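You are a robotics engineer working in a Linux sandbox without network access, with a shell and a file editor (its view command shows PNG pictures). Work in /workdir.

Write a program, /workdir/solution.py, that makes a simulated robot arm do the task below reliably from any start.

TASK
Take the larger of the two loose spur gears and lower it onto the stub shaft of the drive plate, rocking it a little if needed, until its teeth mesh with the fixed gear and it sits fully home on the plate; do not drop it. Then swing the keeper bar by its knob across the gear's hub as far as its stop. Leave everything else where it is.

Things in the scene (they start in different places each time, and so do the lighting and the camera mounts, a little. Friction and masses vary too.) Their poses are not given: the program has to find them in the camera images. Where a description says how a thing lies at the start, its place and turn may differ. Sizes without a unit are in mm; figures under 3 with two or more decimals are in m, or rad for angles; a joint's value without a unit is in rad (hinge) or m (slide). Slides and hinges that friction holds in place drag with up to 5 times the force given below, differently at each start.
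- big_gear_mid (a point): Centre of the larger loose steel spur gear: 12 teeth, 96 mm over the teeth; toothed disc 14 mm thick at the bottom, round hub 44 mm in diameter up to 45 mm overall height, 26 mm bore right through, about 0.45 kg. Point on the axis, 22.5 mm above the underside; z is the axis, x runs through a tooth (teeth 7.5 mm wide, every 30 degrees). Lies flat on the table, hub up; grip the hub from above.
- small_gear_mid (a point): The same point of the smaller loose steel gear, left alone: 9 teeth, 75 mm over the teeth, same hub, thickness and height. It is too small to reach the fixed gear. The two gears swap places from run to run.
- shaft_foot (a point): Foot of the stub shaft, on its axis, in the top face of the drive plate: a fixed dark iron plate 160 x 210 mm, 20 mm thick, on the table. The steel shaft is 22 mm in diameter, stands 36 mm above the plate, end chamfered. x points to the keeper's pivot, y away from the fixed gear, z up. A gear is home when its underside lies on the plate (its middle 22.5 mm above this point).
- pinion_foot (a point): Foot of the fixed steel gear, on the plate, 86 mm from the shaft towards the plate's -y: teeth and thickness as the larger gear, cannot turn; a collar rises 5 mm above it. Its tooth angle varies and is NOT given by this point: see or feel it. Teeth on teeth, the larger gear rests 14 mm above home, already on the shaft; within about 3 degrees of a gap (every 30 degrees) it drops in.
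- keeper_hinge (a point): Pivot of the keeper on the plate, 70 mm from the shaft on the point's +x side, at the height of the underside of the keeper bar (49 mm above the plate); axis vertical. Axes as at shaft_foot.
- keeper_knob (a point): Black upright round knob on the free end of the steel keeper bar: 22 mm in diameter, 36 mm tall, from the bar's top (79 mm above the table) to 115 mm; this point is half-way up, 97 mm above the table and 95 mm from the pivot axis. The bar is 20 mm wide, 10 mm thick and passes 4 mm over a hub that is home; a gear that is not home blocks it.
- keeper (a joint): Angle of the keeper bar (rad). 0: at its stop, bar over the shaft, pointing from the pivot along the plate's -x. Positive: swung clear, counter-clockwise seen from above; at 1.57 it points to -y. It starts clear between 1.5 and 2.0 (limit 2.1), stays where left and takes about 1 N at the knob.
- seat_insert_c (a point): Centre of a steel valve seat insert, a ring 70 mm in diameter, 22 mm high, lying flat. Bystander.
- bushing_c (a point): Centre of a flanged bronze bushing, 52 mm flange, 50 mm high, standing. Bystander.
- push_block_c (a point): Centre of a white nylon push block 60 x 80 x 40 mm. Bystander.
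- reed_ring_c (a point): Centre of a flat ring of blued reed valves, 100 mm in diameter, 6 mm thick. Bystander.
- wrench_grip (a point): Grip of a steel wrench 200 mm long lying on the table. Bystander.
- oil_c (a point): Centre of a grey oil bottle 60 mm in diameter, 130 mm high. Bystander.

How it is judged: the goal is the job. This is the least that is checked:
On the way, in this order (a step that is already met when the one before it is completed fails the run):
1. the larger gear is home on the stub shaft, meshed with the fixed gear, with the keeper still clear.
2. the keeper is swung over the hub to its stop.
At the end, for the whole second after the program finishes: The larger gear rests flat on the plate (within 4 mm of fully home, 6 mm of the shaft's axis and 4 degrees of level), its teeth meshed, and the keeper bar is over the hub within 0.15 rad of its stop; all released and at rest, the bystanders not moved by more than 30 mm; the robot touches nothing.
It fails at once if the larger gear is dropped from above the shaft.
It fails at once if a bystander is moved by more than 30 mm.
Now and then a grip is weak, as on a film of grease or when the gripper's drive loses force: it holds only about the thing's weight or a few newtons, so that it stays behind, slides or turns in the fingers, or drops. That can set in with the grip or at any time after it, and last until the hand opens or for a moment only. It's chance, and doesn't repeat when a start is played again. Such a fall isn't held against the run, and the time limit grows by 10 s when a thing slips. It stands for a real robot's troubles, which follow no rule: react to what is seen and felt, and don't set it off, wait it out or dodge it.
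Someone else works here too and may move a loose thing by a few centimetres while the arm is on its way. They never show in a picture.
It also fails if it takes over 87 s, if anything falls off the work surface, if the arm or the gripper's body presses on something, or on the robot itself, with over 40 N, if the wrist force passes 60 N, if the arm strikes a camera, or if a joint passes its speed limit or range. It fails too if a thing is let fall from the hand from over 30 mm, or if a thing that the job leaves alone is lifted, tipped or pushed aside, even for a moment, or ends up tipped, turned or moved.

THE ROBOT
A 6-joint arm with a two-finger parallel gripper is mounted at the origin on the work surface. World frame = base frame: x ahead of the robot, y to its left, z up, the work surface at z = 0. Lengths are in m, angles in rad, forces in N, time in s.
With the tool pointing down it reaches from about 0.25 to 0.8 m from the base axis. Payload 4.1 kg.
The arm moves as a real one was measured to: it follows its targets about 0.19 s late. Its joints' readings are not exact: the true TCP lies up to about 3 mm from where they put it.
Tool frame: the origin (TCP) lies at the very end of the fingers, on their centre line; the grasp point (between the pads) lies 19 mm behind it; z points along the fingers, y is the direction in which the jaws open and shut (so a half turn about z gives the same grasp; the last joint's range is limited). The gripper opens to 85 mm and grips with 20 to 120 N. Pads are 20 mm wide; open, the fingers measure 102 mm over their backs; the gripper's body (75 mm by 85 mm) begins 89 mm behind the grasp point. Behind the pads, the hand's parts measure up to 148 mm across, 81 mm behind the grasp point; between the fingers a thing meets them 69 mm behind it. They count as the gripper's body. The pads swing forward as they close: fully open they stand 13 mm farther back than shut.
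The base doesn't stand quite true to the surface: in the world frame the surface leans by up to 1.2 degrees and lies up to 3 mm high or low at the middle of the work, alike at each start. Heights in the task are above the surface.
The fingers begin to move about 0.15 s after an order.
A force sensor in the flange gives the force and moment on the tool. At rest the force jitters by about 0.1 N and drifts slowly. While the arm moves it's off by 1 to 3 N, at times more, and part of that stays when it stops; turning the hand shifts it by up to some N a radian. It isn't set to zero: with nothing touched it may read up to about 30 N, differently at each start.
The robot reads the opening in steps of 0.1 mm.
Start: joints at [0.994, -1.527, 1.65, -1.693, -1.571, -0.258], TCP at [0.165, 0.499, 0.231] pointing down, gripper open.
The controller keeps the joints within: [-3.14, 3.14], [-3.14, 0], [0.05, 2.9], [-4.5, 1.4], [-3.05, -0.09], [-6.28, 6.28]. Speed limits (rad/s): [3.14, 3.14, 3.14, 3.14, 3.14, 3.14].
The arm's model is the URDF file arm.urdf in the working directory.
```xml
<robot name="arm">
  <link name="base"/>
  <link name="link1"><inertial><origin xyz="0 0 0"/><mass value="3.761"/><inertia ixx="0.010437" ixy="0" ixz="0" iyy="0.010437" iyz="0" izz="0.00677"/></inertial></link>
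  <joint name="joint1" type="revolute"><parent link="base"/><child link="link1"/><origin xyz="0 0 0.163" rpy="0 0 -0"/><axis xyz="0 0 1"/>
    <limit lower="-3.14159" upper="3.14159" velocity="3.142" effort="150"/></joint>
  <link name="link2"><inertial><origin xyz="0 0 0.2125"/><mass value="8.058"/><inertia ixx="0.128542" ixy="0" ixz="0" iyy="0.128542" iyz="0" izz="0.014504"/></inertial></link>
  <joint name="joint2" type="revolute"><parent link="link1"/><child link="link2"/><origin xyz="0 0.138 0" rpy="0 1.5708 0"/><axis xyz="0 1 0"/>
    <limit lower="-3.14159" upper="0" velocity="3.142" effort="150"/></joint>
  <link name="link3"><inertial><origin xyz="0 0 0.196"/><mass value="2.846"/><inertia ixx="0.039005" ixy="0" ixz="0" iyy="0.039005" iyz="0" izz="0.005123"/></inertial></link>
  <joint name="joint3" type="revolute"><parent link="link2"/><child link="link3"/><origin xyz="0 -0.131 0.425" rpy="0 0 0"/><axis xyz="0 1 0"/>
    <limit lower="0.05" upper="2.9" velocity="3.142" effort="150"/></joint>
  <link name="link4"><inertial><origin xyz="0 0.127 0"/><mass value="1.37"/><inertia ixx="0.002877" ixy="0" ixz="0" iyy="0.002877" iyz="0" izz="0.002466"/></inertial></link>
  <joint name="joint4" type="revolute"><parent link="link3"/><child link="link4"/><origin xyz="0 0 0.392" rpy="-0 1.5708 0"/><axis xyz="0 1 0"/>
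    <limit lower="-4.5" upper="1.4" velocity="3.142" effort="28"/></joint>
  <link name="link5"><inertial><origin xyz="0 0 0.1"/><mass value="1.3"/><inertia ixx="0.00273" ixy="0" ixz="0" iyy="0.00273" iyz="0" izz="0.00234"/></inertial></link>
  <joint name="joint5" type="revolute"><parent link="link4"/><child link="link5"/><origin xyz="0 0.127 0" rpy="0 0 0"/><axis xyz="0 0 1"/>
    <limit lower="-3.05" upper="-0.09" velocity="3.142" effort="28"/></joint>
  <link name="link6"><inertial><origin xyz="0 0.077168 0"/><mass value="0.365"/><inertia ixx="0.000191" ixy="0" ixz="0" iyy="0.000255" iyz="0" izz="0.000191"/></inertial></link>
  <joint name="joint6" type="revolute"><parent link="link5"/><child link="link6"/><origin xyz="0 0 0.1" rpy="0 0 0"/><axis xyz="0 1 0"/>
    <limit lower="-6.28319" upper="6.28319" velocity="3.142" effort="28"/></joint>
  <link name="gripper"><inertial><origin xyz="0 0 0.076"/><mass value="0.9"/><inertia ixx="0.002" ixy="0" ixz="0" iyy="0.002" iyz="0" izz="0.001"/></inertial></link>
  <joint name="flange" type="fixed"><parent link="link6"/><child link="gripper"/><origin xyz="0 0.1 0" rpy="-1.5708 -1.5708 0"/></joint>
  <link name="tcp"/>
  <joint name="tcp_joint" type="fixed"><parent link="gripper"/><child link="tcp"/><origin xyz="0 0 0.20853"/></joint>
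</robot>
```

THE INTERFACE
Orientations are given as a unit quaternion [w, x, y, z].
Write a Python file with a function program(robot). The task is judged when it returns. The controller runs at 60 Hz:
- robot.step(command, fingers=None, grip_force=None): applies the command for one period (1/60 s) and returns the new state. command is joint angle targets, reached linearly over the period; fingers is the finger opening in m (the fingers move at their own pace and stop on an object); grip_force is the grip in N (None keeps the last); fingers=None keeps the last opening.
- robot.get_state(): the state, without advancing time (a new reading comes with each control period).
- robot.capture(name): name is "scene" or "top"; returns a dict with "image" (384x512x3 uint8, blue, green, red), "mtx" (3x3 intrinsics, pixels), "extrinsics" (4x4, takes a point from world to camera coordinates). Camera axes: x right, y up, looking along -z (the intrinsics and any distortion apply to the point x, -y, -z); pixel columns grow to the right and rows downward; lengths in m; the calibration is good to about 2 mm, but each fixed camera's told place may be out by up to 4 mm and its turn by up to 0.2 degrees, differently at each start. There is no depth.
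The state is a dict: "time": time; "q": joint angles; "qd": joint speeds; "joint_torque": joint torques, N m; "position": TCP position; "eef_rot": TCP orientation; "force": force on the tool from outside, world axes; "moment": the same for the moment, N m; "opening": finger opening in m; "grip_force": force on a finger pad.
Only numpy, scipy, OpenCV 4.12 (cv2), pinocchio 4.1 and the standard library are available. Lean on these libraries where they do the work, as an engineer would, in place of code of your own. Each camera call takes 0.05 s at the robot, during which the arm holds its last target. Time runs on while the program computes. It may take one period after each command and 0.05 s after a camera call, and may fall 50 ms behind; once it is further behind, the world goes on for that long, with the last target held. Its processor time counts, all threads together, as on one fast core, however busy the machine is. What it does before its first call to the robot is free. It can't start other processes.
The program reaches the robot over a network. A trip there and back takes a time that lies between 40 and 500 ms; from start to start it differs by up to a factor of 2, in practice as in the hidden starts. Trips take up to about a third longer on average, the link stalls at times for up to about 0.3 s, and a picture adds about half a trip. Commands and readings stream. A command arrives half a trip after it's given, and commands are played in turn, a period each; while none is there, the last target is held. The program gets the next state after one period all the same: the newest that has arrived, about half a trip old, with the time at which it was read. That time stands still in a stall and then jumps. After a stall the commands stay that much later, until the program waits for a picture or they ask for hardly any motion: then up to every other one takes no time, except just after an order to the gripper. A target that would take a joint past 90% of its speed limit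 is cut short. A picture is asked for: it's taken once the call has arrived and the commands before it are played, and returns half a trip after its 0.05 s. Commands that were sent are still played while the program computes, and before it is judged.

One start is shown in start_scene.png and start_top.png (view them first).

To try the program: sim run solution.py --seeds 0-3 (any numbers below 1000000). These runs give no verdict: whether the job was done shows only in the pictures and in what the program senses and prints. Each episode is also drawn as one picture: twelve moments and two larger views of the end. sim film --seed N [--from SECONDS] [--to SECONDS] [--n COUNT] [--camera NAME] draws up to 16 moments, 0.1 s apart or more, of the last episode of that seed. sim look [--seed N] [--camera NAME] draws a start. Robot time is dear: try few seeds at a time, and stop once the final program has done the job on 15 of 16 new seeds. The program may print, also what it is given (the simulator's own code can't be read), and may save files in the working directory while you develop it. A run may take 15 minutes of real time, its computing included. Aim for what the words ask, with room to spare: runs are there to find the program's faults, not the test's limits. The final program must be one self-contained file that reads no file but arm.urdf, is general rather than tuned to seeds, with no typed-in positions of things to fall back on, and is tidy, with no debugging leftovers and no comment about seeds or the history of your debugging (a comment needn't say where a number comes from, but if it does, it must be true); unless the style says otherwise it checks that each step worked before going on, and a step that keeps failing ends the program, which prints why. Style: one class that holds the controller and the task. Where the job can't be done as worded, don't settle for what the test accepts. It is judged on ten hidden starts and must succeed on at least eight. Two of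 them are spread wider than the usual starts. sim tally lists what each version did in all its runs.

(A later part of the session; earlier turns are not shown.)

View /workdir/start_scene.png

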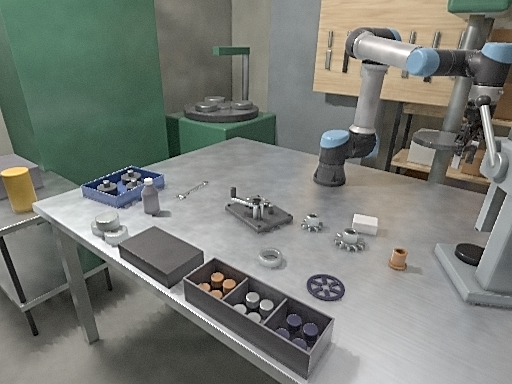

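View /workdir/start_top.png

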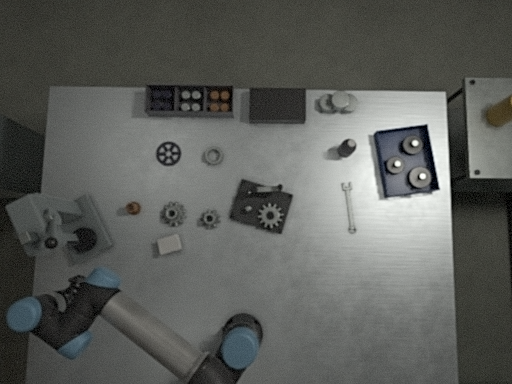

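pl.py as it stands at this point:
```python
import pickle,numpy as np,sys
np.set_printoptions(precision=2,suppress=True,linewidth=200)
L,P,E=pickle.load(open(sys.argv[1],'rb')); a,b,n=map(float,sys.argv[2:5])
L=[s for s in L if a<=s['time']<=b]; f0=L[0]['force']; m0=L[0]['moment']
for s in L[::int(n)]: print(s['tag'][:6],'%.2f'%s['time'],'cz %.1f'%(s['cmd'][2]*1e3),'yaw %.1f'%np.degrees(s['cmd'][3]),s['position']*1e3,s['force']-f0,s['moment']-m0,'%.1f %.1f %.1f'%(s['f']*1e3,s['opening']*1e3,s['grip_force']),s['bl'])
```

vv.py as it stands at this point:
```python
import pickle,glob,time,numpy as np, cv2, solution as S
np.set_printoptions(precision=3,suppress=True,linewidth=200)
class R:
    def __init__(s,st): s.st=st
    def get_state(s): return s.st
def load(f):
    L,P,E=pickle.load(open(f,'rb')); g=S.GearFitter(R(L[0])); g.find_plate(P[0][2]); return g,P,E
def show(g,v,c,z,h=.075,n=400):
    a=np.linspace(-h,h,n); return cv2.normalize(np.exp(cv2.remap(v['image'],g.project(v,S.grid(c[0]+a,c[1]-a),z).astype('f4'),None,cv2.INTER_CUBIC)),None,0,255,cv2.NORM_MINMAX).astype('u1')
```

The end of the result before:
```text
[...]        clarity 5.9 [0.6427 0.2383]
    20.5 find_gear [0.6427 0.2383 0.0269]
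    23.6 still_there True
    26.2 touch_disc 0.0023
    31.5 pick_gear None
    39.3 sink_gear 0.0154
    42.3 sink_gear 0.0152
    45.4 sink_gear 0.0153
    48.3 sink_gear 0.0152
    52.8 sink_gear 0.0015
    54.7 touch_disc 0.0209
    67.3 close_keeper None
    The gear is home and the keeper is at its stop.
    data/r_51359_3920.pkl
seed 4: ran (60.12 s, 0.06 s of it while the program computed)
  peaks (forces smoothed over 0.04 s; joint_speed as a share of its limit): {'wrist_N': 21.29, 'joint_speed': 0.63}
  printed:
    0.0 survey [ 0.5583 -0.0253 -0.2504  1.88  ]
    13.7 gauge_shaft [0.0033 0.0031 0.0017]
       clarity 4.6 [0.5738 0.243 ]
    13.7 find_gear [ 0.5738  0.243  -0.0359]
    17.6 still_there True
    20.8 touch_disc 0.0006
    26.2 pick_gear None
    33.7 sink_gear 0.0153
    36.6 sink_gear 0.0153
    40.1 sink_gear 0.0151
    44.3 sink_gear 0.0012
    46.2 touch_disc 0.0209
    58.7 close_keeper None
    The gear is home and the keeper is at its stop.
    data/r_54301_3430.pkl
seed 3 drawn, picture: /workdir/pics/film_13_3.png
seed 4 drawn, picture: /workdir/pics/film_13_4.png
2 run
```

```bash
cd /workdir; python3 pl.py data/r_54301_3430.pkl 20.6 26 8; python3 pl.py data/r_54301_3430.pkl 33.3 44.6 12; cat > rel.py <<'E'
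from vv import *
import os
for f in sorted(glob.glob('data/r_*.pkl'),key=os.path.getmtime):
    L,P,E=pickle.load(open(f,'rb')); G=[e for e in E if e[0]=='find_gear' and not isinstance(e[2],str)]
    O={}
    for s in L:
        if s['tag']=='pick_gear' and s['grip_force']>18: O[round(s['cmd'][3],3)]=s['opening']
    print(f,[(round(np.degrees(S.wrap(k-G[-1][2][2],S.PITCH)).item(),1),round(v*1e3,1)) for k,v in O.items()],[e[2] for e in E if e[0]=='sink_gear'])
E
python3 rel.py; python3 - <<'E'
from vv import *
g,P,E=load('data/r_54301_3430.pkl'); v=[p[2] for p in P if p[0]=='top'][1]; c,t=g.find_gear(v); out=[]
for vw,c,t,z in((v,c,t,.014),(P[1][2],c,t,.014),(P[0][2],S.place(g.plate,S.PINION),2*g.plate[2]+S.PITCH/2-g.mesh_angle,.034)):
    a=cv2.cvtColor(show(g,vw,c,z,.07,500),8)
    for k in range(12): cv2.circle(a,tuple((250+S.unit(-t-k*S.PITCH)*180).astype(int)),3,(0,0,255),-1)
    out.append(a)
cv2.imwrite('t.png',np.hstack(out))
E
```

View /workdir/t.png

```text
touch_ 20.61 cz 7.9 yaw 113.0 [577.2  246.08   9.02] [0. 0. 0.] [0. 0. 0.] 68.0 68.0 0.0 0
touch_ 20.74 cz 7.3 yaw 113.0 [577.26 246.08   8.51] [-1.3  -0.22  3.6 ] [-0.2   0.29 -0.05] 68.0 68.0 1.9 0
pick_g 20.88 cz 13.9 yaw 113.0 [577.51 246.11   8.39] [-1.96 -0.23  7.44] [-0.32  0.48 -0.08] 68.0 68.0 3.9 0
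pick_g 21.01 cz 15.4 yaw 113.0 [577.12 246.07   9.82] [-0.32  0.05 -0.96] [-0.01  0.01  0.  ] 68.0 68.0 0.0 0
pick_g 21.14 cz 15.4 yaw 113.0 [577.25 246.1   13.53] [-0.28 -0.02 -0.26] [-0.01  0.03 -0.02] 68.0 68.0 0.0 0
pick_g 21.27 cz 15.4 yaw 113.0 [577.23 246.1   14.97] [-0.29  0.01 -0.45] [-0.01  0.02 -0.01] 68.0 68.0 0.0 0
pick_g 21.41 cz 15.4 yaw 113.0 [577.23 246.1   15.34] [-0.2  -0.08 -0.66] [-0.04  0.02 -0.02] 68.0 68.0 0.0 0
pick_g 21.54 cz 15.4 yaw 113.0 [577.19 246.09  15.42] [-0.07 -0.19 -0.8 ] [-0.02  0.02 -0.01] 32.0 68.0 0.0 0
pick_g 21.67 cz 15.4 yaw 113.0 [577.2  246.08  15.43] [-0.23 -0.16 -0.6 ] [-0.02  0.02  0.  ] 32.0 68.0 0.0 0
pick_g 21.81 cz 15.4 yaw 113.0 [577.19 246.09  15.44] [-0.02 -0.09 -0.65] [-0.02  0.03 -0.01] 32.0 48.4 0.0 0
pick_g 21.94 cz 15.4 yaw 113.0 [577.48 246.08  15.8 ] [ 0.02 -0.13  2.94] [-0.18 -0.05 -0.01] 32.0 42.3 21.9 0
pick_g 22.07 cz 15.4 yaw 113.0 [577.34 246.09  15.65] [-0.17 -0.34  1.56] [-0.13  0.    0.  ] 62.0 41.7 23.0 0
pick_g 22.21 cz 15.4 yaw 113.0 [577.34 246.08  15.64] [-0.22 -0.23  1.34] [-0.13  0.02  0.01] 62.0 41.7 22.9 0
pick_g 22.34 cz 15.4 yaw 113.0 [577.19 246.09  15.46] [ 0.05 -0.11 -0.62] [-0.02  0.01 -0.01] 62.0 53.9 0.0 0
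pick_g 22.48 cz 15.4 yaw 112.9 [577.2  246.09  15.45] [-0.01 -0.05 -0.78] [-0.02  0.   -0.01] 62.0 62.0 0.0 0
pick_g 22.61 cz 15.4 yaw 111.5 [577.19 246.09  15.43] [ 0.1  -0.03 -0.78] [-0.02  0.   -0.01] 62.0 62.0 0.0 0
pick_g 22.74 cz 15.4 yaw 107.0 [577.2  246.08  15.45] [-0.1  -0.08 -0.54] [-0.02 -0.01 -0.02] 62.0 62.0 0.0 0
pick_g 22.88 cz 15.4 yaw 98.9 [577.18 246.08  15.44] [ 0.28 -0.83 -0.74] [-0.03 -0.02 -0.  ] 62.0 62.0 0.0 0
pick_g 23.01 cz 15.4 yaw 87.6 [577.19 246.09  15.45] [-0.14 -0.27 -0.73] [-0.03  0.03 -0.01] 62.0 62.0 0.0 0
pick_g 23.14 cz 15.4 yaw 74.2 [577.18 246.09  15.44] [-0.35 -0.97 -0.99] [-0.05  0.05 -0.04] 62.0 62.0 0.0 0
pick_g 23.27 cz 15.4 yaw 60.0 [577.19 246.07  15.43] [-0.44 -1.55 -0.36] [-0.07  0.06 -0.08] 62.0 62.0 0.0 0
pick_g 23.40 cz 15.4 yaw 46.8 [577.19 246.08  15.44] [-1.43 -2.47 -1.11] [-0.04  0.07 -0.1 ] 62.0 62.0 0.0 0
pick_g 23.54 cz 15.4 yaw 35.8 [577.19 246.09  15.45] [-2.5  -2.45 -1.28] [-0.04  0.1  -0.12] 62.0 62.0 0.0 0
pick_g 23.68 cz 15.4 yaw 28.2 [577.19 246.08  15.44] [-3.59 -3.35 -0.47] [-0.04  0.14 -0.19] 62.0 62.0 0.0 0
pick_g 23.81 cz 15.4 yaw 24.1 [577.19 246.09  15.44] [-3.78 -3.8  -0.5 ] [-0.03  0.15 -0.21] 62.0 62.0 0.0 0
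pick_g 23.94 cz 15.4 yaw 23.0 [577.19 246.1   15.44] [-4.39 -3.09 -1.  ] [-0.03  0.16 -0.24] 62.0 62.0 0.0 0
pick_g 24.07 cz 15.4 yaw 23.0 [577.19 246.09  15.43] [-4.47 -3.07 -0.48] [-0.03  0.16 -0.25] 62.0 62.0 0.0 0
pick_g 24.20 cz 15.4 yaw 23.0 [577.19 246.07  15.44] [-4.75 -3.05 -0.79] [-0.03  0.18 -0.25] 62.0 62.0 0.0 0
pick_g 24.34 cz 15.4 yaw 23.0 [577.19 246.09  15.44] [-4.77 -3.15 -0.58] [-0.02  0.19 -0.23] 62.0 62.0 0.0 0
pick_g 24.48 cz 15.4 yaw 23.0 [577.19 246.09  15.45] [-4.65 -2.97 -0.65] [-0.01  0.17 -0.24] 62.0 62.0 0.0 0
pick_g 24.61 cz 15.4 yaw 23.0 [577.2  246.08  15.44] [-4.75 -2.9  -0.61] [-0.02  0.17 -0.24] 32.0 62.0 0.0 0
pick_g 24.74 cz 15.4 yaw 23.0 [577.2  246.08  15.45] [-4.91 -2.94 -0.97] [-0.01  0.18 -0.24] 32.0 59.6 0.0 0
pick_g 24.88 cz 15.4 yaw 23.0 [577.54 246.16  15.95] [-4.89 -2.95  3.4 ] [-0.03  0.11 -0.23] 32.0 43.3 20.9 0
pick_g 25.01 cz 15.4 yaw 23.0 [577.56 246.15  15.94] [-5.25 -2.93  4.34] [-0.03  0.26 -0.25] 32.0 43.3 21.1 0
pick_g 25.14 cz 16.6 yaw 23.0 [577.54 246.16  15.93] [-5.52 -2.92  4.31] [-0.04  0.24 -0.23] 32.0 43.3 21.0 0
pick_g 25.27 cz 24.2 yaw 23.0 [577.46 246.14  16.04] [-4.32 -2.62 -0.72] [ 0.08 -0.13 -0.23] 32.0 43.3 20.7 0
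pick_g 25.41 cz 39.8 yaw 23.0 [576.79 246.01  18.1 ] [-4.86 -2.71 -5.12] [-0.02  0.17 -0.23] 32.0 43.3 20.9 0
pick_g 25.54 cz 60.3 yaw 23.0 [576.8  245.99  27.06] [-4.6  -3.49 -5.45] [-0.01  0.15 -0.23] 32.0 43.3 20.9 0
pick_g 25.68 cz 80.0 yaw 23.0 [576.96 246.03  42.71] [-4.46 -3.2  -5.43] [-0.    0.16 -0.25] 32.0 43.3 20.9 0
pick_g 25.81 cz 93.8 yaw 23.0 [577.16 246.07  61.91] [-4.86 -3.   -4.41] [-0.01  0.16 -0.23] 32.0 43.3 20.9 0
pick_g 25.94 cz 99.4 yaw 23.0 [577.26 246.1   79.79] [-4.38 -3.25 -4.02] [-0.01  0.17 -0.23] 32.0 43.3 20.9 0
sink_g 33.30 cz 51.3 yaw 71.4 [561.4  -22.15  53.85] [0. 0. 0.] [0. 0. 0.] 32.0 43.3 20.9 0
sink_g 33.51 cz 49.1 yaw 71.4 [561.39 -22.14  51.55] [-0.17  0.35 -0.42] [-0.02 -0.02  0.01] 32.0 43.3 20.9 0
 33.71 cz 51.1 yaw 71.5 [561.8  -22.26  49.92] [-2.25  1.46 12.52] [-0.01  0.8  -0.1 ] 32.0 43.3 21.7 0
 33.89 cz 52.0 yaw 76.0 [561.81 -22.33  50.16] [ 0.04 -0.59  2.75] [-0.35  0.03 -0.01] 32.0 43.3 21.0 0
 34.10 cz 52.1 yaw 76.4 [561.41 -22.15  51.23] [ 0.19  0.22 -1.21] [ 0.02 -0.01  0.01] 32.0 43.3 20.9 0
 34.31 cz 52.1 yaw 76.4 [561.39 -22.14  51.71] [ 0.25  0.23 -0.79] [-0.01 -0.01  0.01] 32.0 43.3 20.9 0
 34.51 cz 52.1 yaw 76.4 [561.39 -22.14  51.77] [ 0.09  0.28 -0.91] [-0.    0.    0.02] 32.0 43.3 20.9 0
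 34.71 cz 52.1 yaw 76.4 [561.39 -22.14  51.79] [ 0.03  0.2  -0.62] [-0.   -0.01  0.02] 32.0 43.3 20.9 0
 34.91 cz 52.1 yaw 76.4 [561.4  -22.14  51.79] [-0.06  0.35 -0.91] [ 0.   -0.01  0.02] 32.0 43.3 20.9 0
sink_g 35.11 cz 52.1 yaw 76.4 [561.4  -22.14  51.79] [ 0.13  0.14 -0.9 ] [ 0.01 -0.03  0.02] 32.0 43.3 20.9 0
sink_g 35.31 cz 52.1 yaw 76.4 [561.39 -22.14  51.78] [ 0.1   0.15 -0.77] [ 0.   -0.01  0.02] 32.0 43.3 20.9 0
sink_g 35.50 cz 52.1 yaw 76.4 [561.39 -22.14  51.78] [ 0.1   0.49 -0.67] [ 0.01 -0.02  0.03] 32.0 43.3 20.9 0
sink_g 35.71 cz 52.1 yaw 76.4 [561.39 -22.14  51.79] [-0.07  0.27 -0.82] [-0.   -0.02  0.02] 32.0 43.3 20.9 0
sink_g 35.91 cz 52.1 yaw 76.4 [561.39 -22.14  51.79] [ 0.05  0.2  -0.89] [ 0.01 -0.01  0.03] 32.0 43.3 20.9 0
sink_g 36.11 cz 52.1 yaw 76.4 [561.39 -22.14  51.77] [ 0.01  0.42 -0.57] [ 0.   -0.01  0.03] 32.0 43.3 20.9 0
sink_g 36.31 cz 51.0 yaw 76.4 [561.39 -22.14  51.79] [ 0.11  0.41 -0.79] [ 0.   -0.    0.01] 32.0 43.3 20.9 0
sink_g 36.51 cz 48.8 yaw 76.4 [561.4  -22.14  51.02] [ 0.24  0.3  -0.84] [-0.   -0.    0.01] 32.0 43.3 20.9 0
 36.71 cz 51.1 yaw 76.1 [561.88 -22.24  49.76] [-2.17  2.37 13.45] [ 0.08  0.85 -0.09] 32.0 43.3 21.8 0
 36.91 cz 51.8 yaw 69.3 [561.62 -22.24  50.34] [ 0.36  0.18 -0.23] [-0.03 -0.02  0.03] 32.0 43.3 20.9 0
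 37.11 cz 52.1 yaw 66.4 [561.41 -22.14  51.2 ] [-0.04 -0.04 -1.48] [0.01 0.01 0.01] 32.0 43.3 20.9 0
 37.27 cz 52.1 yaw 66.4 [561.42 -22.15  51.64] [-0.77  0.09 -0.67] [0.02 0.01 0.01] 32.0 43.3 20.9 1
 37.51 cz 52.1 yaw 66.4 [561.4  -22.14  51.76] [-0.44 -0.02 -0.86] [ 0.01 -0.    0.  ] 32.0 43.3 20.9 7
 37.71 cz 52.1 yaw 66.4 [561.39 -22.14  51.76] [-0.33 -0.04 -1.19] [ 0.03  0.   -0.  ] 32.0 43.3 20.9 0
 37.90 cz 52.1 yaw 66.4 [561.4  -22.14  51.78] [-0.51  0.06 -1.09] [ 0.01  0.01 -0.01] 32.0 43.3 20.9 0
 38.11 cz 52.1 yaw 66.4 [561.4  -22.14  51.78] [-0.28  0.13 -1.09] [-0.    0.   -0.01] 32.0 43.3 20.9 0
 38.31 cz 52.1 yaw 66.4 [561.39 -22.14  51.76] [-0.28  0.08 -0.86] [ 0.    0.   -0.02] 32.0 43.3 20.9 0
 38.50 cz 52.1 yaw 66.4 [561.4  -22.14  51.76] [-0.37  0.03 -0.8 ] [ 0.01  0.   -0.02] 32.0 43.3 20.9 0
sink_g 38.71 cz 52.1 yaw 66.4 [561.39 -22.14  51.76] [-0.23  0.14 -0.89] [ 0.    0.02 -0.01] 32.0 43.3 20.9 0
sink_g 38.91 cz 52.1 yaw 66.4 [561.4  -22.14  51.77] [-0.57  0.05 -1.17] [0.   0.02 0.01] 32.0 43.3 20.9 0
sink_g 39.11 cz 52.1 yaw 66.4 [561.39 -22.13  51.77] [-0.41  0.02 -0.92] [ 0.01  0.02 -0.01] 32.0 43.3 20.9 0
sink_g 39.31 cz 52.1 yaw 66.4 [561.39 -22.14  51.76] [-0.29  0.02 -1.05] [ 0.02  0.03 -0.02] 32.0 43.3 20.9 0
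sink_g 39.51 cz 52.1 yaw 66.4 [561.39 -22.13  51.76] [-0.48  0.05 -1.2 ] [-0.01  0.01 -0.01] 32.0 43.3 20.9 0
sink_g 39.71 cz 51.2 yaw 66.4 [561.39 -22.15  51.77] [-0.31  0.02 -1.  ] [ 0.01  0.02 -0.01] 32.0 43.3 20.9 0
sink_g 39.91 cz 49.0 yaw 66.4 [561.42 -22.15  51.14] [-0.47  0.   -0.73] [ 0.01  0.   -0.01] 32.0 43.3 20.9 0
 40.11 cz 51.0 yaw 66.4 [561.76 -22.26  49.75] [-2.83  1.54 11.46] [-0.02  0.8  -0.11] 32.0 43.3 21.6 0
 40.19 cz 51.9 yaw 61.8 [562.07 -22.35  49.49] [-3.63  2.2  17.3 ] [-0.04  1.17 -0.15] 32.0 43.3 22.1 6
 40.51 cz 52.0 yaw 61.4 [561.39 -22.13  50.8 ] [-0.66 -0.44 -0.84] [-0.    0.   -0.01] 32.0 43.3 20.9 0
 40.71 cz 52.0 yaw 61.4 [561.43 -22.15  51.5 ] [-0.54 -0.11 -0.68] [ 0.02  0.02 -0.02] 32.0 43.3 20.9 0
 40.91 cz 52.0 yaw 61.4 [561.41 -22.14  51.63] [-0.42 -0.47 -1.04] [ 0.    0.02 -0.02] 32.0 43.3 20.9 0
 41.11 cz 52.0 yaw 61.4 [561.39 -22.15  51.63] [-0.63 -0.28 -0.64] [-0.    0.01 -0.03] 32.0 43.3 20.9 0
 41.31 cz 52.0 yaw 61.4 [561.4  -22.15  51.63] [-0.7  -0.36 -0.52] [-0.01  0.03 -0.02] 32.0 43.3 20.9 0
 41.51 cz 52.0 yaw 61.4 [561.39 -22.14  51.62] [-0.58 -0.22 -0.8 ] [-0.    0.02 -0.02] 32.0 43.3 20.9 0
sink_g 41.71 cz 52.0 yaw 61.4 [561.39 -22.14  51.64] [-0.65 -0.24 -0.95] [-0.01  0.01 -0.02] 32.0 43.3 20.9 0
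sink_g 41.91 cz 52.0 yaw 61.4 [561.39 -22.14  51.64] [-0.65 -0.45 -0.65] [ 0.01  0.03 -0.02] 32.0 43.3 20.9 0
sink_g 42.11 cz 52.0 yaw 61.4 [561.4  -22.13  51.65] [-0.6  -0.28 -0.74] [ 0.    0.   -0.04] 32.0 43.3 20.9 0
sink_g 42.31 cz 52.0 yaw 61.4 [561.39 -22.13  51.63] [-0.56 -0.4  -0.8 ] [ 0.    0.02 -0.01] 32.0 43.3 20.9 0
sink_g 42.51 cz 52.0 yaw 61.4 [561.39 -22.13  51.63] [-0.49 -0.3  -0.77] [-0.01  0.01 -0.04] 32.0 43.3 20.9 0
sink_g 42.71 cz 51.0 yaw 61.4 [561.39 -22.14  51.63] [-0.61 -0.46 -0.76] [ 0.01  0.02 -0.01] 32.0 43.3 20.9 0
sink_g 42.91 cz 48.8 yaw 61.4 [561.41 -22.15  51.  ] [-0.58 -0.19 -0.6 ] [-0.01  0.02 -0.03] 32.0 43.3 20.9 0
sink_g 43.11 cz 46.6 yaw 61.4 [561.4  -22.15  49.09] [-0.45 -0.27 -0.68] [ 0.    0.01 -0.02] 32.0 43.3 20.9 0
sink_g 43.31 cz 44.4 yaw 61.4 [561.4  -22.13  46.92] [-0.79 -0.36 -0.74] [ 0.    0.01 -0.01] 32.0 43.3 20.9 0
sink_g 43.51 cz 42.2 yaw 61.4 [561.39 -22.14  44.73] [-0.85 -0.38 -0.69] [ 0.01  0.01 -0.01] 32.0 43.3 20.9 0
sink_g 43.71 cz 40.0 yaw 61.4 [561.39 -22.14  42.53] [-0.55 -0.07 -0.5 ] [ 0.    0.02 -0.01] 32.0 43.3 20.9 0
sink_g 43.91 cz 37.8 yaw 61.4 [561.39 -22.15  40.32] [-0.32 -0.46 -0.81] [-0.01  0.01 -0.  ] 32.0 43.3 20.9 0
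sink_g 44.11 cz 35.6 yaw 61.4 [561.39 -22.14  38.13] [-0.35 -0.08 -0.57] [-0.    0.01 -0.01] 32.0 43.3 20.9 0
sink_g 44.31 cz 33.4 yaw 61.4 [561.48 -22.17  36.05] [-2.96  0.57  8.39] [ 0.05  0.58 -0.03] 32.0 43.3 21.5 0
 44.51 cz 37.1 yaw 61.4 [561.88 -22.27  36.08] [-2.74  0.38  6.58] [ 0.04  0.56 -0.13] 54.0 43.3 21.3 0
data/r_41440_2014.pkl [(-9.4, 41.5), (-9.4, 43.1)] [0.0418]
data/r_62720_2130.pkl [(5.9, 41.4), (5.9, 43.3)] [0.0368]
data/r_51359_1206.pkl [] []
data/r_41440_3086.pkl [(-9.4, 41.6), (-9.4, 43.3)] [0.0018]
data/r_62720_3195.pkl [(5.9, 41.5), (5.9, 43.3)] [0.0014]
data/r_74194_3486.pkl [(-7.5, 43.1), (-7.5, 41.8)] [0.0013]
data/r_54301_3430.pkl [(-5.0, 41.7), (-5.0, 43.3)] [0.0153, 0.0153, 0.0151, 0.0012]
data/r_51359_3920.pkl [(-8.0, 43.2), (-8.0, 42.1)] [0.0154, 0.0152, 0.0153, 0.0152, 0.0015]
```

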